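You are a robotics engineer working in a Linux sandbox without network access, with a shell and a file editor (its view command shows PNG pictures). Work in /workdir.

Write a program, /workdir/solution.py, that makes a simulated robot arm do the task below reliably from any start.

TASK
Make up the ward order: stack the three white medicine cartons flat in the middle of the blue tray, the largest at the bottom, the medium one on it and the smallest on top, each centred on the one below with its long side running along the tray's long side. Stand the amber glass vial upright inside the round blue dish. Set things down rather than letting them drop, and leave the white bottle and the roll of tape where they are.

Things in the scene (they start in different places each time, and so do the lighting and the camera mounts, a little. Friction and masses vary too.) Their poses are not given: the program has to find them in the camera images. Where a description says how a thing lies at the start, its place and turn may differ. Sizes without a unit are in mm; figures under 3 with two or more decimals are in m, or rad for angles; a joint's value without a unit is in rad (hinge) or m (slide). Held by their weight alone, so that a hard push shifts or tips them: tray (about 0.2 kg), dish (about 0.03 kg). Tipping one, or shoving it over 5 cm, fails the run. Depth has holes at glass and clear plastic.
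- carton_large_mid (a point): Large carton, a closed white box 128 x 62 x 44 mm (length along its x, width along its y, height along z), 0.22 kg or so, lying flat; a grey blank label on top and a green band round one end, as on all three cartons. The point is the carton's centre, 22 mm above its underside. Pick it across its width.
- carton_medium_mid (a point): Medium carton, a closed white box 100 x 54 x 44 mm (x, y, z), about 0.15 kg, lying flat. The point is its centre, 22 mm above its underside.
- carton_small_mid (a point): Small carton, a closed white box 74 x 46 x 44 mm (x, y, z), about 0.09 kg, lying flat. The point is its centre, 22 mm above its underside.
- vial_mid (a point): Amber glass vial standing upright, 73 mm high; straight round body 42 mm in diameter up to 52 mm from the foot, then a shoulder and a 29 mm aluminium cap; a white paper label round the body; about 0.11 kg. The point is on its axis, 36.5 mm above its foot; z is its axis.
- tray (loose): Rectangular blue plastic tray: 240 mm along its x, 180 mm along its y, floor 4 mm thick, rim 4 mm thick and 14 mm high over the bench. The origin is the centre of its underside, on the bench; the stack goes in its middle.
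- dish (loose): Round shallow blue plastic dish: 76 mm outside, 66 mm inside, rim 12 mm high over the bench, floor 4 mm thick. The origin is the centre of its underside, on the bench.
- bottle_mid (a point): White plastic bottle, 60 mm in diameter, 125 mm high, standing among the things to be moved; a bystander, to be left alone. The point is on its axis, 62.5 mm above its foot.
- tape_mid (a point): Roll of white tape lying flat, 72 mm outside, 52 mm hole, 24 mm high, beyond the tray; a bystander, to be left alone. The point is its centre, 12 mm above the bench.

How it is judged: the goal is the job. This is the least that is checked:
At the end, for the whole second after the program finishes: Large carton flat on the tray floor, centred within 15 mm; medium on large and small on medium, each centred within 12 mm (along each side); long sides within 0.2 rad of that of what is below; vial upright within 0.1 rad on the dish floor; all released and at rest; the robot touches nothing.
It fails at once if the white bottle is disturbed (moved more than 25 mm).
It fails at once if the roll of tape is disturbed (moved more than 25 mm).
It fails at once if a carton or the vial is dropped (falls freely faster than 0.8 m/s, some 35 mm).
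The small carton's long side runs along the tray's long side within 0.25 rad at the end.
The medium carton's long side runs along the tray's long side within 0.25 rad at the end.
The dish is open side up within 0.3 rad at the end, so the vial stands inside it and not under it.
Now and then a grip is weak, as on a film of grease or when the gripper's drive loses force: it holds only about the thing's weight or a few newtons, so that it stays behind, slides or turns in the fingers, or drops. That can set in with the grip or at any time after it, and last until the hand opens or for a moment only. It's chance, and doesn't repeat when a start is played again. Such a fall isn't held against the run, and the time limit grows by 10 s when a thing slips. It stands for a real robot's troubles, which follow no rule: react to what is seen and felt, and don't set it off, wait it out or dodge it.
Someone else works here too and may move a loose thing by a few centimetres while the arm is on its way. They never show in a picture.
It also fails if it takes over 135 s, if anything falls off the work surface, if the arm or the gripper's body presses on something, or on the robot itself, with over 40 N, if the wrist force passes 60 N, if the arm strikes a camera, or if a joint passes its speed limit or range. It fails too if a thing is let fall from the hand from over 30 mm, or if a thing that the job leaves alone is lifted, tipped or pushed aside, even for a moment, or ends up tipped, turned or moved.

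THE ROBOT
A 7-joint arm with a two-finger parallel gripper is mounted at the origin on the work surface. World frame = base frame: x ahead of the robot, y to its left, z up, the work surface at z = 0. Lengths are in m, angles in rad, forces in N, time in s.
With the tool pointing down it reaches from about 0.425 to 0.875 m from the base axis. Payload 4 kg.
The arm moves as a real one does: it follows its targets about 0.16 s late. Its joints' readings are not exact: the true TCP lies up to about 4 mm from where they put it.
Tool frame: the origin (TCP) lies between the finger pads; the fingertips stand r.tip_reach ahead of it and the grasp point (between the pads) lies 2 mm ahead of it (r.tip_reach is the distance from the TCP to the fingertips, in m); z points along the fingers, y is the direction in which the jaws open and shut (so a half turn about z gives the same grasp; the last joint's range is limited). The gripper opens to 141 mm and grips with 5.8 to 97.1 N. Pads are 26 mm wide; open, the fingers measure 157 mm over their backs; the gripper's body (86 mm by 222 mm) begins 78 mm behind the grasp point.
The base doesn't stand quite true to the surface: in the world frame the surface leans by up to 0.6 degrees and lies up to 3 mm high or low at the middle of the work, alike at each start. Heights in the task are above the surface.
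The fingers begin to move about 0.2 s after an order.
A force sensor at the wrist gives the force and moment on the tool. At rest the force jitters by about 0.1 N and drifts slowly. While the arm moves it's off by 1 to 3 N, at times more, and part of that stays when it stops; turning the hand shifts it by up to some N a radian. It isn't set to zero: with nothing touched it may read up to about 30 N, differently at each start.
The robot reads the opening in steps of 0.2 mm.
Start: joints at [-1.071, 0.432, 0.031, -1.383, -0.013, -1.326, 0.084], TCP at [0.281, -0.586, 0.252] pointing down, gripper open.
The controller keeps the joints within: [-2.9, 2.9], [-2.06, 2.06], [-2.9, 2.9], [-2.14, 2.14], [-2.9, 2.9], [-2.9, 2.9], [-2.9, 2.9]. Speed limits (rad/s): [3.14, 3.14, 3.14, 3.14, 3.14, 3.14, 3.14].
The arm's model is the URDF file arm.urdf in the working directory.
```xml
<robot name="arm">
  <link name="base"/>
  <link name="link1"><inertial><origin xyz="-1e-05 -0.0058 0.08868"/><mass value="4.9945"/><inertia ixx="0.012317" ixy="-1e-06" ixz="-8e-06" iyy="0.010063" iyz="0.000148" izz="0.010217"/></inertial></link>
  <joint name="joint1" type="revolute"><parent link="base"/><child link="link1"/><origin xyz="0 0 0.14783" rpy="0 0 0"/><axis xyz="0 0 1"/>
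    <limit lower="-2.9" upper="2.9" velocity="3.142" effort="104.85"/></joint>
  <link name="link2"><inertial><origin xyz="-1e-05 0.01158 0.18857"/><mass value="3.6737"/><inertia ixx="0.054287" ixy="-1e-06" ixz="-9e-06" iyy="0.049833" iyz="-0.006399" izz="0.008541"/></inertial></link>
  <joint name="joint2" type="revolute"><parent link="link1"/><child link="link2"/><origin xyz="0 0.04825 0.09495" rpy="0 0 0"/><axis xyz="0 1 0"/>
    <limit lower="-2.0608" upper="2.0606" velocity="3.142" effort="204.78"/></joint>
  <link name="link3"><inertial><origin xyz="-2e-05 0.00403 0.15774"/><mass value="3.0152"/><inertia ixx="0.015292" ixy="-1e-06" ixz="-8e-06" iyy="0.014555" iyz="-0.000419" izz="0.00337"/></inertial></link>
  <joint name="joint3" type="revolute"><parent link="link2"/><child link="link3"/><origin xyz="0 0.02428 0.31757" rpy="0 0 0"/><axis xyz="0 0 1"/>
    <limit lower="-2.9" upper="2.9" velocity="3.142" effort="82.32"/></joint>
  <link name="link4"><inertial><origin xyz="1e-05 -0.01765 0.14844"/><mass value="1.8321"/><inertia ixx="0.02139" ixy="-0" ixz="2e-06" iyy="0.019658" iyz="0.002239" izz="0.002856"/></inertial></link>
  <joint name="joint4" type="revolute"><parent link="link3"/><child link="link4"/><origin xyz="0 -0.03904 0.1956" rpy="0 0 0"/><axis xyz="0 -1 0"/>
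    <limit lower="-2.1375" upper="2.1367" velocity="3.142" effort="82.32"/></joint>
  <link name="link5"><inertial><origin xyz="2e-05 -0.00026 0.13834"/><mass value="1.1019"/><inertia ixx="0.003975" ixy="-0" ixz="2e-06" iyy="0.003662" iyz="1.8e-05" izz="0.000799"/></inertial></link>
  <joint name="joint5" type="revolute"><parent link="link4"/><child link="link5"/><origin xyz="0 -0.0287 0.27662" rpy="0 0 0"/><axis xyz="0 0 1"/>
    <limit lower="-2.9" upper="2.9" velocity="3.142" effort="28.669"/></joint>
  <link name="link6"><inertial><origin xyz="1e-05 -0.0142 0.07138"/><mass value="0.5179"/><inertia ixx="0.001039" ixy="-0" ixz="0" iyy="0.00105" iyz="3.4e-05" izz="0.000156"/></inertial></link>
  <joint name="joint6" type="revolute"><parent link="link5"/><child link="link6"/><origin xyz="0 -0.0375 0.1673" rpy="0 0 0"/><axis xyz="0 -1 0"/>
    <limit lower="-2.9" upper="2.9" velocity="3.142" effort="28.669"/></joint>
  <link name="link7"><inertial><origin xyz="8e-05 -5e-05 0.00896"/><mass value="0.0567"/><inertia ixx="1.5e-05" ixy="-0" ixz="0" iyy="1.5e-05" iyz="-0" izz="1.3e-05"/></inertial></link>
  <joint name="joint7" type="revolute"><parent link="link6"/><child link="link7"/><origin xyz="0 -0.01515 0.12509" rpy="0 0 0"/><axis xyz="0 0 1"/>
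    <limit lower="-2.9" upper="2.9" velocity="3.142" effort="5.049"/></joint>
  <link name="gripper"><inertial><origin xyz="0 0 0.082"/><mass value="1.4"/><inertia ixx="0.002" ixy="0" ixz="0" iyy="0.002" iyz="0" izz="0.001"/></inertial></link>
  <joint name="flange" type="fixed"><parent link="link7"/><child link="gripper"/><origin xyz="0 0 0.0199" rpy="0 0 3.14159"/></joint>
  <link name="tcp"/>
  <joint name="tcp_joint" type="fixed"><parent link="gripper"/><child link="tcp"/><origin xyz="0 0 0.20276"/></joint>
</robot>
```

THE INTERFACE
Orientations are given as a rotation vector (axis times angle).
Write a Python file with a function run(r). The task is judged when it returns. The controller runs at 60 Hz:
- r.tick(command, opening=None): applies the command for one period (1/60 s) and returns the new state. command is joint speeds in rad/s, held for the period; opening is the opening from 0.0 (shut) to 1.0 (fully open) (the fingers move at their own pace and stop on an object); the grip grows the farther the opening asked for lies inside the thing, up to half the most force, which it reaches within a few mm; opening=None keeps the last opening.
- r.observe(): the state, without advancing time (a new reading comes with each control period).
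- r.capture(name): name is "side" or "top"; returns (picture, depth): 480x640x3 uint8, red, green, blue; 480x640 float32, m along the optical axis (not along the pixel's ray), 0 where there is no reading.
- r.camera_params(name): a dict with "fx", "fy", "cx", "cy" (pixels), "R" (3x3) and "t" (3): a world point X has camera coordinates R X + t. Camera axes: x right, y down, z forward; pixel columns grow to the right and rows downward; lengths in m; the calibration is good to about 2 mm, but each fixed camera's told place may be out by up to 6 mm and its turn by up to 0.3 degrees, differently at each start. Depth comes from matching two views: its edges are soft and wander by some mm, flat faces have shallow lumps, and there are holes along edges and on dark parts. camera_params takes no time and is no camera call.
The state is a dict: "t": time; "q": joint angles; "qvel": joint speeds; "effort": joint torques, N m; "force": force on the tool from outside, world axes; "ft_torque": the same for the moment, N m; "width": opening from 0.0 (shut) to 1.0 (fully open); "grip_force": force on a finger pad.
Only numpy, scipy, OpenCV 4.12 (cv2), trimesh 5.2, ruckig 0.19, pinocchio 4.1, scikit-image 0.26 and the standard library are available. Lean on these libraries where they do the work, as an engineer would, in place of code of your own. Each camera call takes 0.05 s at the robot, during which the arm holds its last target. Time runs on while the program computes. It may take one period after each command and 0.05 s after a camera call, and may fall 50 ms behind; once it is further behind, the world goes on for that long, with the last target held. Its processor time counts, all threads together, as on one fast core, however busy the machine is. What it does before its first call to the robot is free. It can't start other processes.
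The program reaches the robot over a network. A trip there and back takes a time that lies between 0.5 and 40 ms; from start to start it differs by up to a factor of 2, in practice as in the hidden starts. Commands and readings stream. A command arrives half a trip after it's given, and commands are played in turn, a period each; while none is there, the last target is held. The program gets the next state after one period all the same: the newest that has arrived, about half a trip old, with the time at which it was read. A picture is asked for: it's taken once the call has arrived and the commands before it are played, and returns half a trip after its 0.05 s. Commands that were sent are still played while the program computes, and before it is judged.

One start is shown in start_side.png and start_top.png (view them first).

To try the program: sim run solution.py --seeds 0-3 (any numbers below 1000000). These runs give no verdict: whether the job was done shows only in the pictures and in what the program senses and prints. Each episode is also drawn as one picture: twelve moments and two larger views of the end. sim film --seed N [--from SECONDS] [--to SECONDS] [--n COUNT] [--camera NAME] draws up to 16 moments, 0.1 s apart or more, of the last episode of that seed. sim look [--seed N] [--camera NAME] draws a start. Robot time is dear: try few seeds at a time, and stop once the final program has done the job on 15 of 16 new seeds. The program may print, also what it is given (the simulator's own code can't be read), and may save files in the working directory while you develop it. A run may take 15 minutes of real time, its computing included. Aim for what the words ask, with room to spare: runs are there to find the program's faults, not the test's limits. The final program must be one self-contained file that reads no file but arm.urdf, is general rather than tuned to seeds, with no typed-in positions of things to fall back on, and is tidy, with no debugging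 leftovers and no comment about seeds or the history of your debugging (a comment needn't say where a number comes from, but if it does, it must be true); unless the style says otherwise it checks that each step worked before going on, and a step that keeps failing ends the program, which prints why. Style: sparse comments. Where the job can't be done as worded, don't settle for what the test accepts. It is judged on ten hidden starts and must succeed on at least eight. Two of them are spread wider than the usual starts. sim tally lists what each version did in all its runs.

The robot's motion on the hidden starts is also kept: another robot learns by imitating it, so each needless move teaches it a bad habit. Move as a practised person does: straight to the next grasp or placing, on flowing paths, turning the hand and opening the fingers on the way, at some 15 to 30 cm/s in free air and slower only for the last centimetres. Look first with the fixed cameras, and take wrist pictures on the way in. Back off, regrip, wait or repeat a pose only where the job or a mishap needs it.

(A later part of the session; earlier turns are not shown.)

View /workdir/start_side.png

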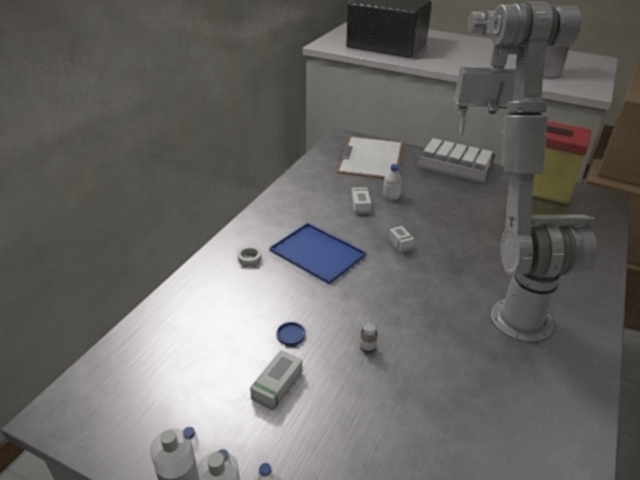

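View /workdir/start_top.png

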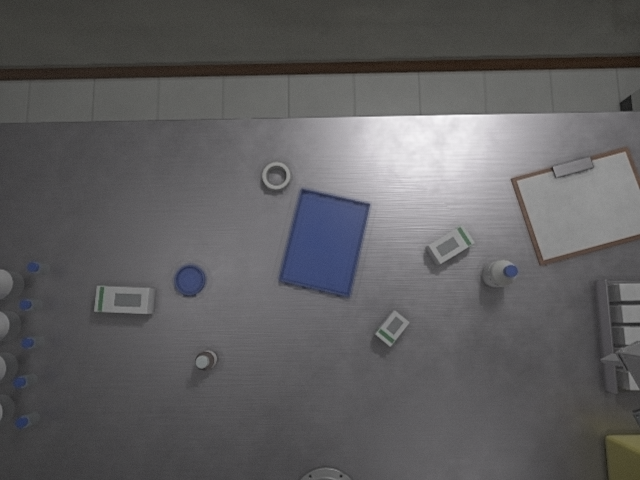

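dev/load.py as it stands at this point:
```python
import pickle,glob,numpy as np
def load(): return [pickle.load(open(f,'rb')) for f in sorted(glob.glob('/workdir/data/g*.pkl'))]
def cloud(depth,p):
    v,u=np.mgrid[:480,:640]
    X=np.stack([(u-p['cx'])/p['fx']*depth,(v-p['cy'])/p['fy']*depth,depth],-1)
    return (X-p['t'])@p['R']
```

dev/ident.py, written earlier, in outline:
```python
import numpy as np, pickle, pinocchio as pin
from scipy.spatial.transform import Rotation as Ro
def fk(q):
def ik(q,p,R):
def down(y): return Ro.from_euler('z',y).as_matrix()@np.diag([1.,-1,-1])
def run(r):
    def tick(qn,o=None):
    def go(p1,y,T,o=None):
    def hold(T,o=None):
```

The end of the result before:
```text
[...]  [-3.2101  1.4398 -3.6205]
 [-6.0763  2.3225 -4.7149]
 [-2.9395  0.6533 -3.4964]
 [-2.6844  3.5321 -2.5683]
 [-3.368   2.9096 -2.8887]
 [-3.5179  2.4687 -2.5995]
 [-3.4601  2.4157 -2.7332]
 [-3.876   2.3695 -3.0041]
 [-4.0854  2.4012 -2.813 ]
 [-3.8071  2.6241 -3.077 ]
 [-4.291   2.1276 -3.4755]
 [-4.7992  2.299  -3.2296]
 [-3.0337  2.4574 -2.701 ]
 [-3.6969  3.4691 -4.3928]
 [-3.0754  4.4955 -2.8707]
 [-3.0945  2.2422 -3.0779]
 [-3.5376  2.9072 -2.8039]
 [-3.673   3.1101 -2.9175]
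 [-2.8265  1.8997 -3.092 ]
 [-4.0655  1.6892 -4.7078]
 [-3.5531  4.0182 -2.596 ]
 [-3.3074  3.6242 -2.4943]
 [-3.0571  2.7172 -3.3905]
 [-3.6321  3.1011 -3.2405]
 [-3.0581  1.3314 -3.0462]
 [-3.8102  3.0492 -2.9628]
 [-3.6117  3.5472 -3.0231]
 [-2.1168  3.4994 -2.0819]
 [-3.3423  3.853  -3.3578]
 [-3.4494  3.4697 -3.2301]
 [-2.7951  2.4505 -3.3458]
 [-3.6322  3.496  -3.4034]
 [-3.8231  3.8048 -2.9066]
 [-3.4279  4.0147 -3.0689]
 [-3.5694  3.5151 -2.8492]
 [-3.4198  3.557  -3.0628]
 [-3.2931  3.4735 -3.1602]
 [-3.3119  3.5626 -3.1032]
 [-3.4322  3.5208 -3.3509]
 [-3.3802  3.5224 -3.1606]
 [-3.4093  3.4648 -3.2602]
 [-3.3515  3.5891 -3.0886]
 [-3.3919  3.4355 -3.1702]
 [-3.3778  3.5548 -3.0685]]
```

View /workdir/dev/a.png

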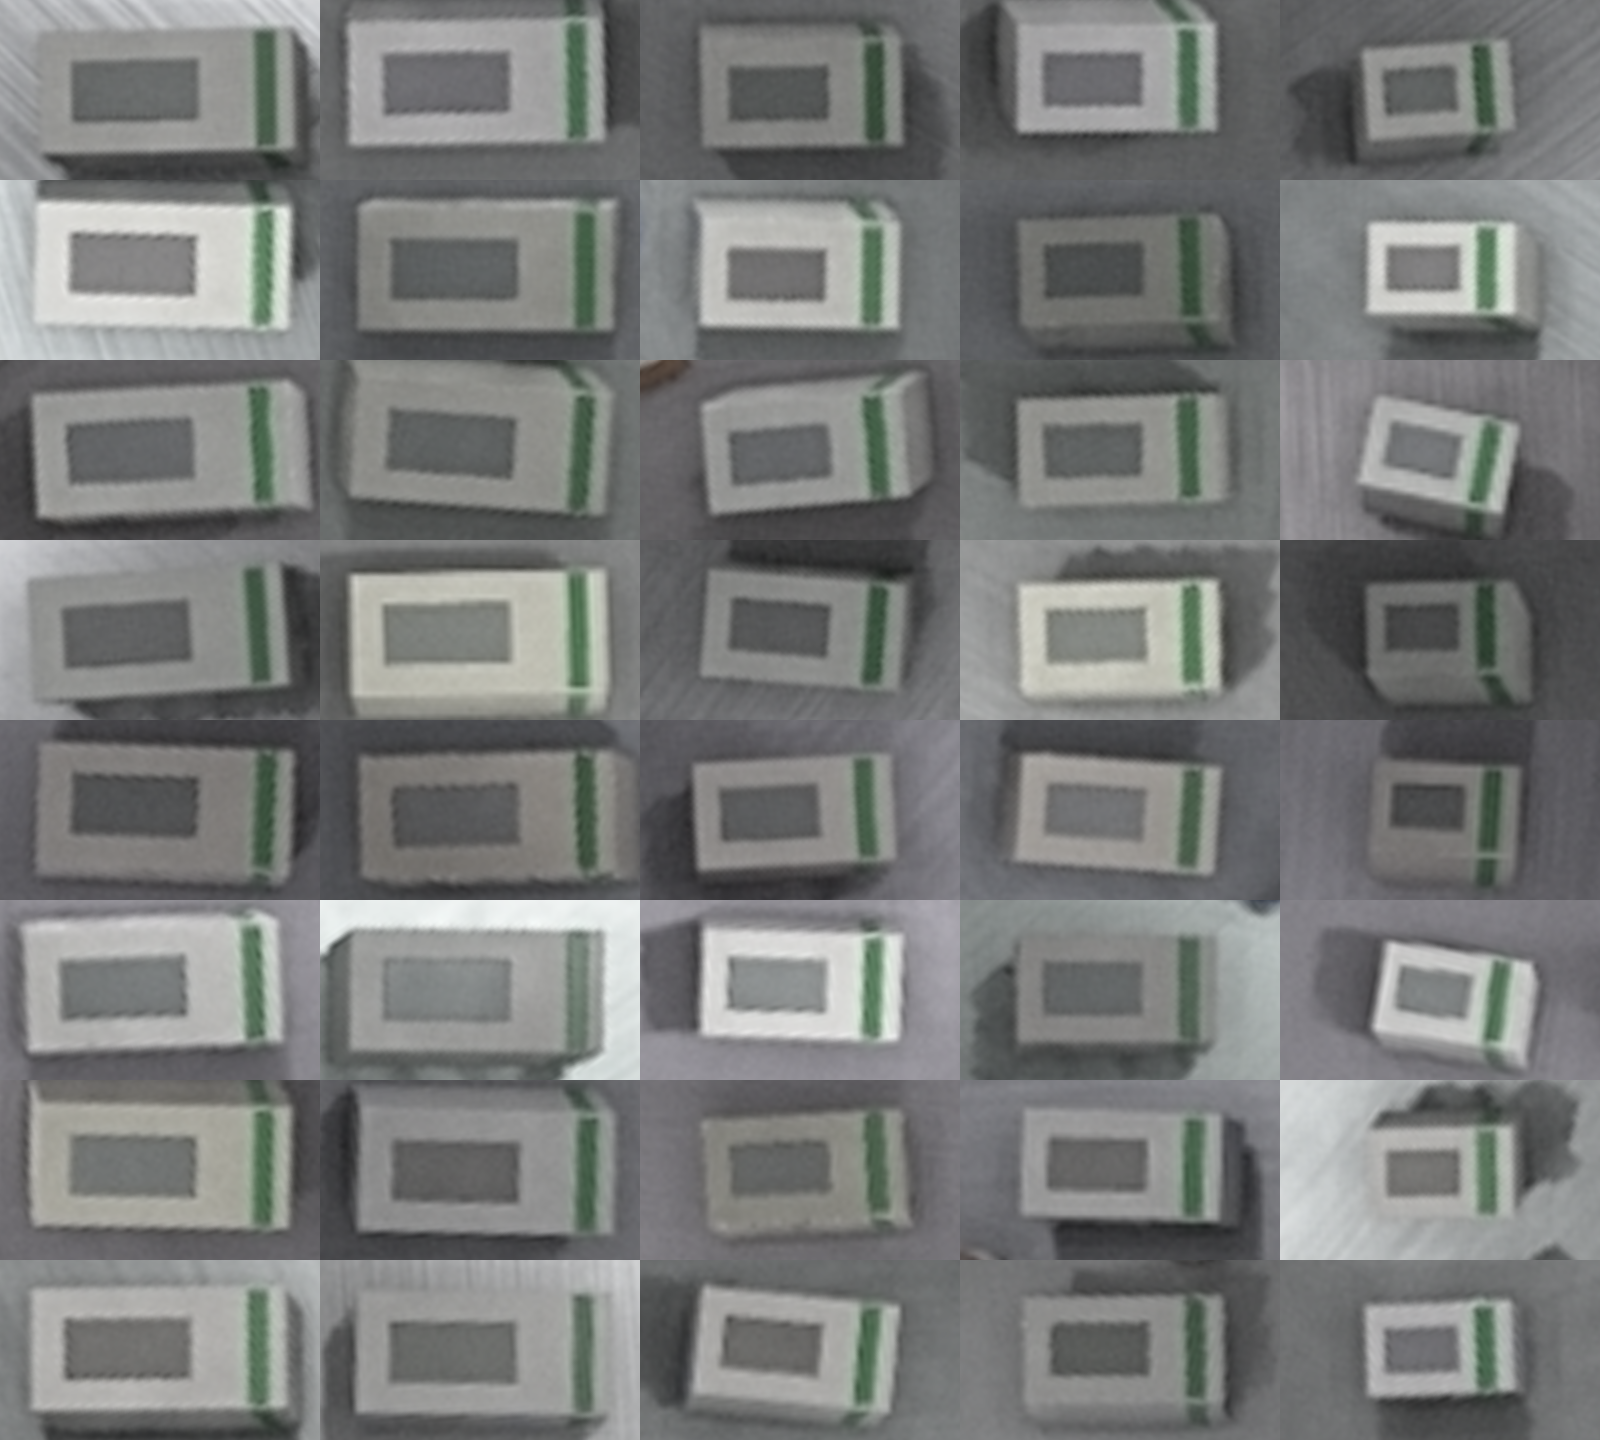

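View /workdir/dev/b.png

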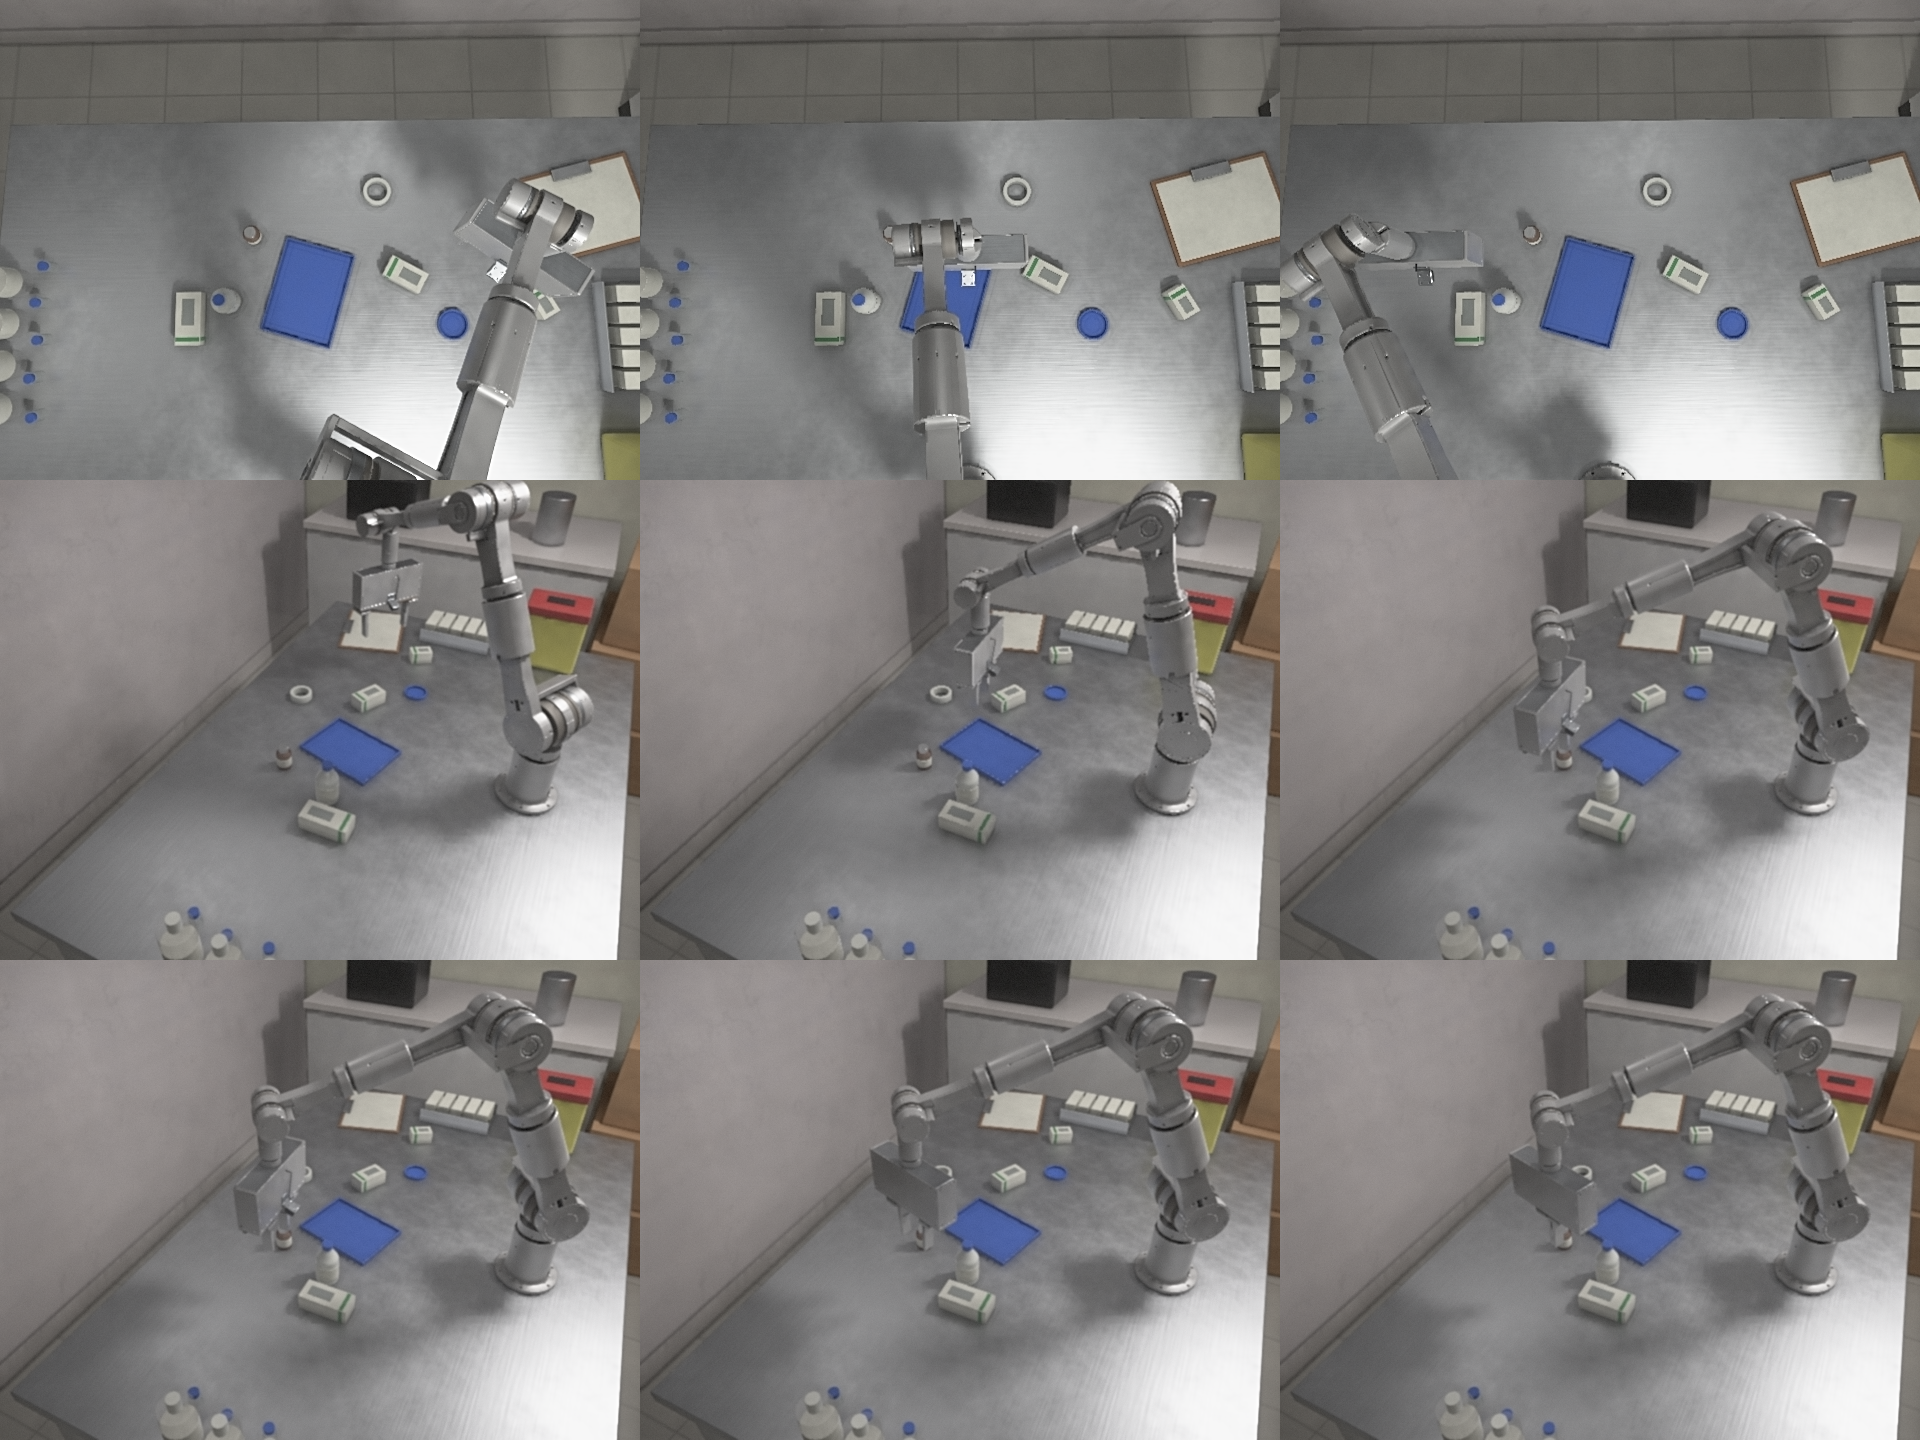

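```bash
cd /workdir/dev; cat > an2.py <<'E'
import pickle,numpy as np,cv2,os
from load import *
os.chdir('..');import sys;sys.path.insert(0,'dev');from ident import fk
np.set_printoptions(precision=4,suppress=True,linewidth=200)
log,pics,pt,ps=pickle.load(open('data/ident.pkl','rb'))
q=np.array([l[0]['q'] for l in log]);c=np.array([l[1] for l in log])
print((c-q)[0:40:3]);print((c-q)[120:215:6])
D=load();print(D[0]['s2']['q']-D[0]['s']['q'])
rows=[];crops=[]
for s,top,side in pics[1:]:
    p,R=fk(s['q']);ims=[]
    a=np.zeros((700,600,3),'u1');b=a.copy()
    for (rgb,dep),cp,col in((top,pt,(0,255,255)),(side,ps,(255,255,0))):
        P=((cloud(dep,cp)-p)@R)[dep>0];P=P[(abs(P[:,0])<.149)&(abs(P[:,1])<.149)&(P[:,2]<.049)&(P[:,2]>-.299)]
        a[((P[:,2]+.3)*2000).astype(int),((P[:,0]+.15)*2000).astype(int)]=col
        b[((P[:,2]+.3)*2000).astype(int),((P[:,1]+.15)*2000).astype(int)]=col
    for im in(a,b):
        im[:]=cv2.dilate(im,np.ones((3,3)));im[::100]=80;im[:,::100]=80;im[600]=200;im[:,300]=200
    rows.append(np.vstack([a,b]))
    X=ps['R']@(p+[0,0,.07])+ps['t'];u,v=int(X[0]/X[2]*ps['fx']+ps['cx']),int(X[1]/X[2]*ps['fy']+ps['cy'])
    crops.append(cv2.resize(side[0][v-60:v+60,u-55:u+55,::-1],(600,654),interpolation=cv2.INTER_CUBIC))
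cv2.imwrite('dev/a.png',np.vstack([np.hstack(rows[:4]),np.hstack(crops[:4])]))
E
python3 an2.py
```

View /workdir/dev/a.png

```text
[[ 0.      0.0001 -0.     -0.0001  0.      0.     -0.    ]
 [ 0.0002 -0.     -0.     -0.0003  0.      0.0001 -0.    ]
 [ 0.001  -0.0003 -0.     -0.0008  0.0001  0.0004  0.0001]
 [ 0.0027 -0.0008 -0.     -0.002   0.0001  0.001   0.0002]
 [ 0.0058 -0.0015 -0.     -0.004   0.0001  0.0022  0.0004]
 [ 0.0101 -0.0025 -0.     -0.007   0.0001  0.0039  0.0008]
 [ 0.0148 -0.0037  0.0009 -0.011   0.0006  0.0062  0.0013]
 [ 0.0192 -0.0047  0.0015 -0.0154  0.0008  0.0088  0.0019]
 [ 0.0239 -0.0058  0.0019 -0.0185  0.0008  0.0108  0.0028]
 [ 0.029  -0.007   0.0022 -0.0209  0.0008  0.0126  0.0039]
 [ 0.0342 -0.008   0.0026 -0.0228  0.0008  0.0142  0.0052]
 [ 0.0397 -0.0088  0.0028 -0.0245  0.0009  0.0158  0.0057]
 [ 0.0451 -0.0092  0.0031 -0.0258  0.0009  0.0171  0.0064]
 [ 0.0504 -0.0092  0.0032 -0.0266  0.0009  0.0183  0.0072]]
[[ 0.0003  0.0026  0.003   0.0022 -0.      0.0025  0.0019]
 [-0.0007  0.001   0.003   0.0008  0.0002  0.0025  0.0017]
 [-0.0008  0.0004  0.0034  0.0003  0.0003  0.0025  0.0016]
 [-0.0003  0.0002  0.0036 -0.      0.0002  0.0026  0.0017]
 [ 0.0003  0.0001  0.0036 -0.0001  0.0002  0.0025  0.0017]
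 [ 0.0012  0.      0.0036 -0.0001  0.0002  0.0025  0.0015]
 [ 0.003   0.      0.0038 -0.0002  0.0003  0.0025  0.0015]
 [ 0.0012 -0.      0.0039 -0.0001  0.0003  0.0026  0.0015]
 [-0.0003  0.      0.0039 -0.0001  0.0003  0.0025  0.0015]
 [-0.0012  0.      0.0039 -0.0002  0.0003  0.0026  0.0015]
 [-0.0016  0.      0.0039 -0.0002  0.0003  0.0025  0.0015]
 [-0.0019 -0.      0.0039 -0.0002  0.0003  0.0025  0.0015]
 [-0.0019  0.      0.0039 -0.0002  0.0003  0.0025  0.0015]
 [-0.0018  0.      0.0039 -0.0002  0.0003  0.0022  0.0015]
 [-0.0018  0.      0.0039 -0.0001  0.0003  0.0022  0.0015]
 [-0.0018 -0.      0.0039 -0.0002  0.0003  0.0022  0.0015]]
[ 0.      0.     -0.      0.0001 -0.0001  0.0001 -0.    ]
```

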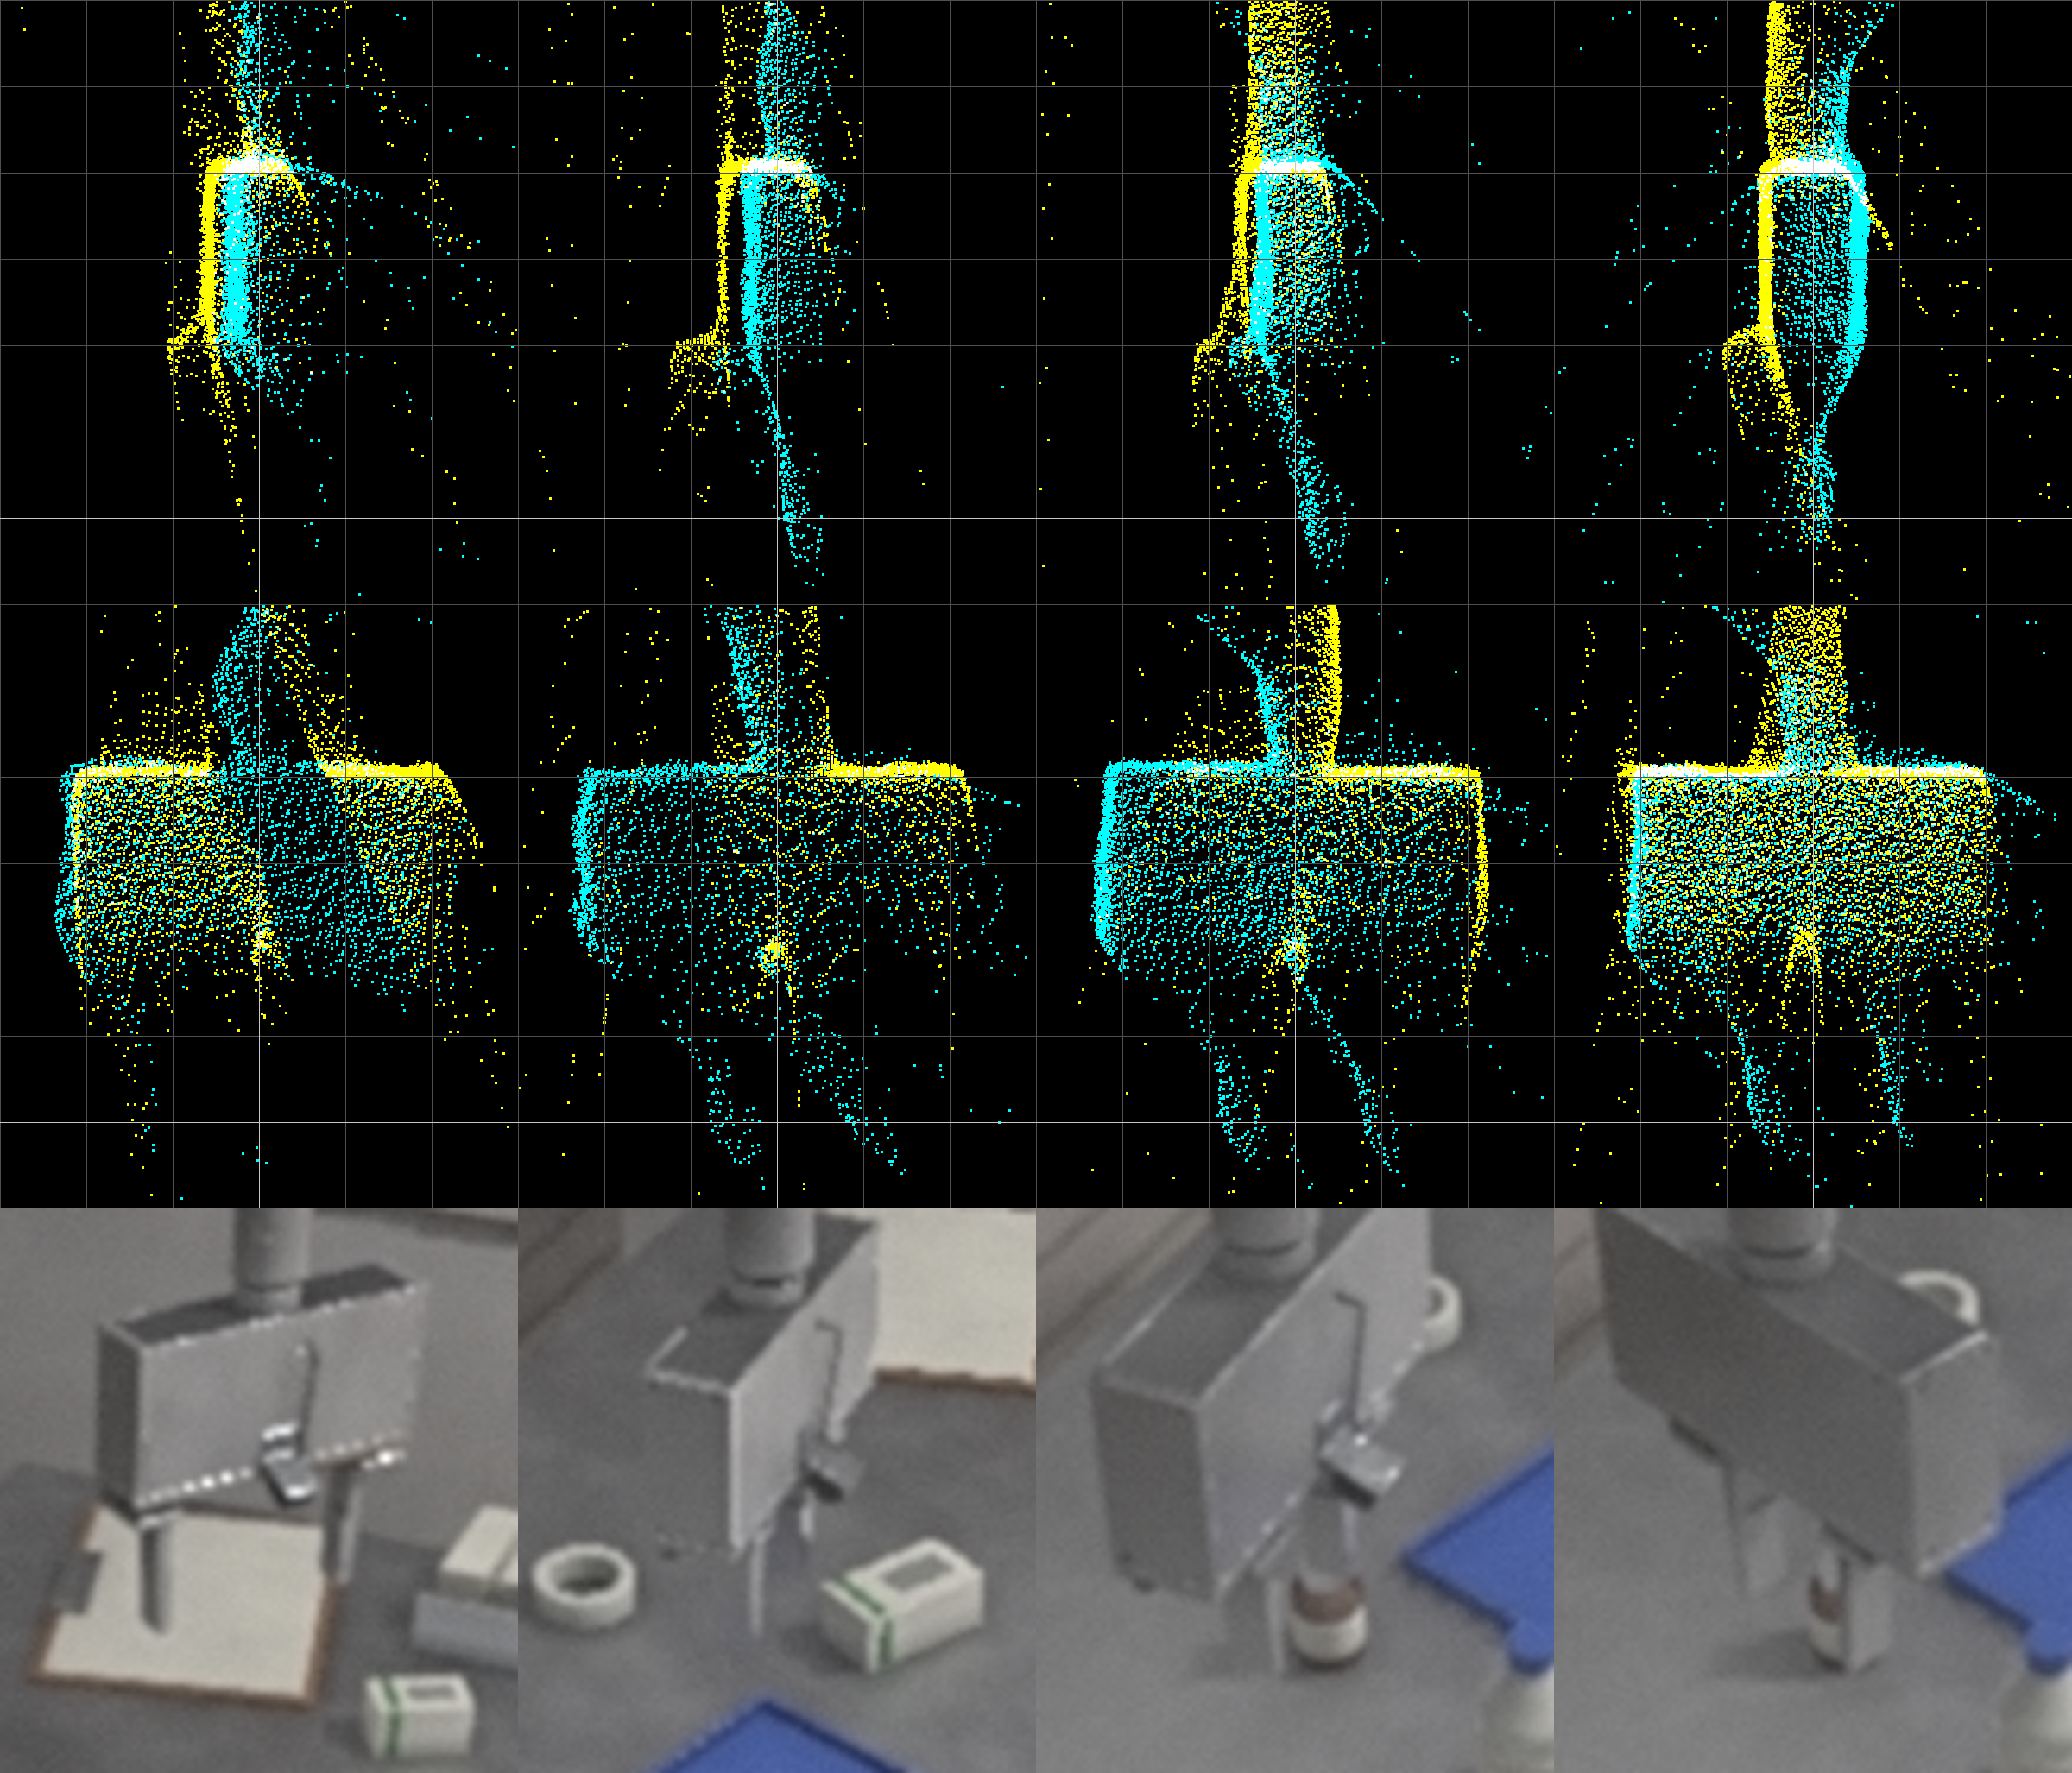

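```bash
cd /workdir/dev; cat > vb.py <<'E'
from load import *
import cv2
from scipy import ndimage as ni
D=load()
def proj(X,p):
    c=X@p['R'].T+p['t'];return np.stack([c[...,0]/c[...,2]*p['fx']+p['cx'],c[...,1]/c[...,2]*p['fy']+p['cy']],-1)
rows=[[],[],[],[]]
for k,d in enumerate(D):
    rgb,dep=d['top'][0];p=d['top_p'];P=cloud(dep,p);h=P[...,2]-(.0046*(P[...,0]-.55)-.0051*P[...,1])
    w=(dep>0)&(P[...,0]>.25)&(P[...,0]<.85)&(abs(P[...,1])<.6);h-=np.median(h[w])
    lab,n=ni.label(w&(h>.06))
    for i in range(1,n+1):
        m=lab==i
        if m.sum()<30:continue
        H=np.percentile(h[m],95)
        if H>.15:continue
        c=P[m&(h>H-.008)].mean(0);j=int(H>.1);print(k,j,m.sum(),round(H,3),c.round(3))
        for a,n_ in enumerate(('top','side')):
            uv=proj(np.r_[c[:2],H/2],d[n_+'_p']).astype(int);s=20 if j==0 else 30
            im=d[n_][0][0][uv[1]-s:uv[1]+s,uv[0]-s:uv[0]+s]
            rows[j*2+a].append(cv2.resize(im,(240,240),interpolation=cv2.INTER_CUBIC))
cv2.imwrite('a.png',np.vstack([np.hstack(r[k:k+8]) for r,k in((rows[0],0),(rows[0],8),(rows[1],0),(rows[1],8),(rows[2],0),(rows[3],0))])[...,::-1])
E
python3 vb.py
```

View /workdir/dev/a.png

```text
0 1 471 0.121 [ 0.535 -0.453  0.122]
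0 0 100 0.076 [ 0.492 -0.359  0.074]
1 1 474 0.124 [0.642 0.294 0.123]
1 0 60 0.073 [ 0.467 -0.182  0.071]
2 1 403 0.123 [ 0.591 -0.278  0.121]
2 0 73 0.072 [0.563 0.337 0.064]
3 0 90 0.073 [ 0.655 -0.262  0.075]
3 1 487 0.121 [ 0.469 -0.301  0.124]
4 1 411 0.122 [ 0.6   -0.282  0.116]
4 0 103 0.074 [0.529 0.369 0.063]
5 1 484 0.123 [0.448 0.236 0.111]
5 0 115 0.074 [ 0.437 -0.387  0.064]
6 1 432 0.122 [0.633 0.256 0.12 ]
6 0 92 0.076 [ 0.534 -0.439  0.075]
7 1 388 0.122 [ 0.591 -0.287  0.121]
7 0 106 0.075 [ 0.456 -0.523  0.072]
8 1 384 0.12 [0.642 0.256 0.111]
8 0 102 0.076 [0.537 0.294 0.064]
9 1 430 0.122 [ 0.657 -0.294  0.12 ]
9 0 110 0.075 [ 0.418 -0.269  0.07 ]
10 0 114 0.076 [0.631 0.327 0.067]
10 1 462 0.119 [ 0.487 -0.382  0.115]
11 0 92 0.075 [0.627 0.184 0.068]
11 1 426 0.123 [0.462 0.241 0.117]
12 1 520 0.123 [0.541 0.428 0.113]
12 0 74 0.069 [ 0.525 -0.279  0.061]
13 0 90 0.073 [ 0.623 -0.322  0.081]
13 1 444 0.121 [ 0.46  -0.285  0.131]
14 0 103 0.073 [ 0.502 -0.434  0.079]
14 1 450 0.124 [ 0.458 -0.284  0.13 ]
15 0 101 0.073 [0.554 0.398 0.071]
15 1 507 0.121 [ 0.523 -0.378  0.124]
```

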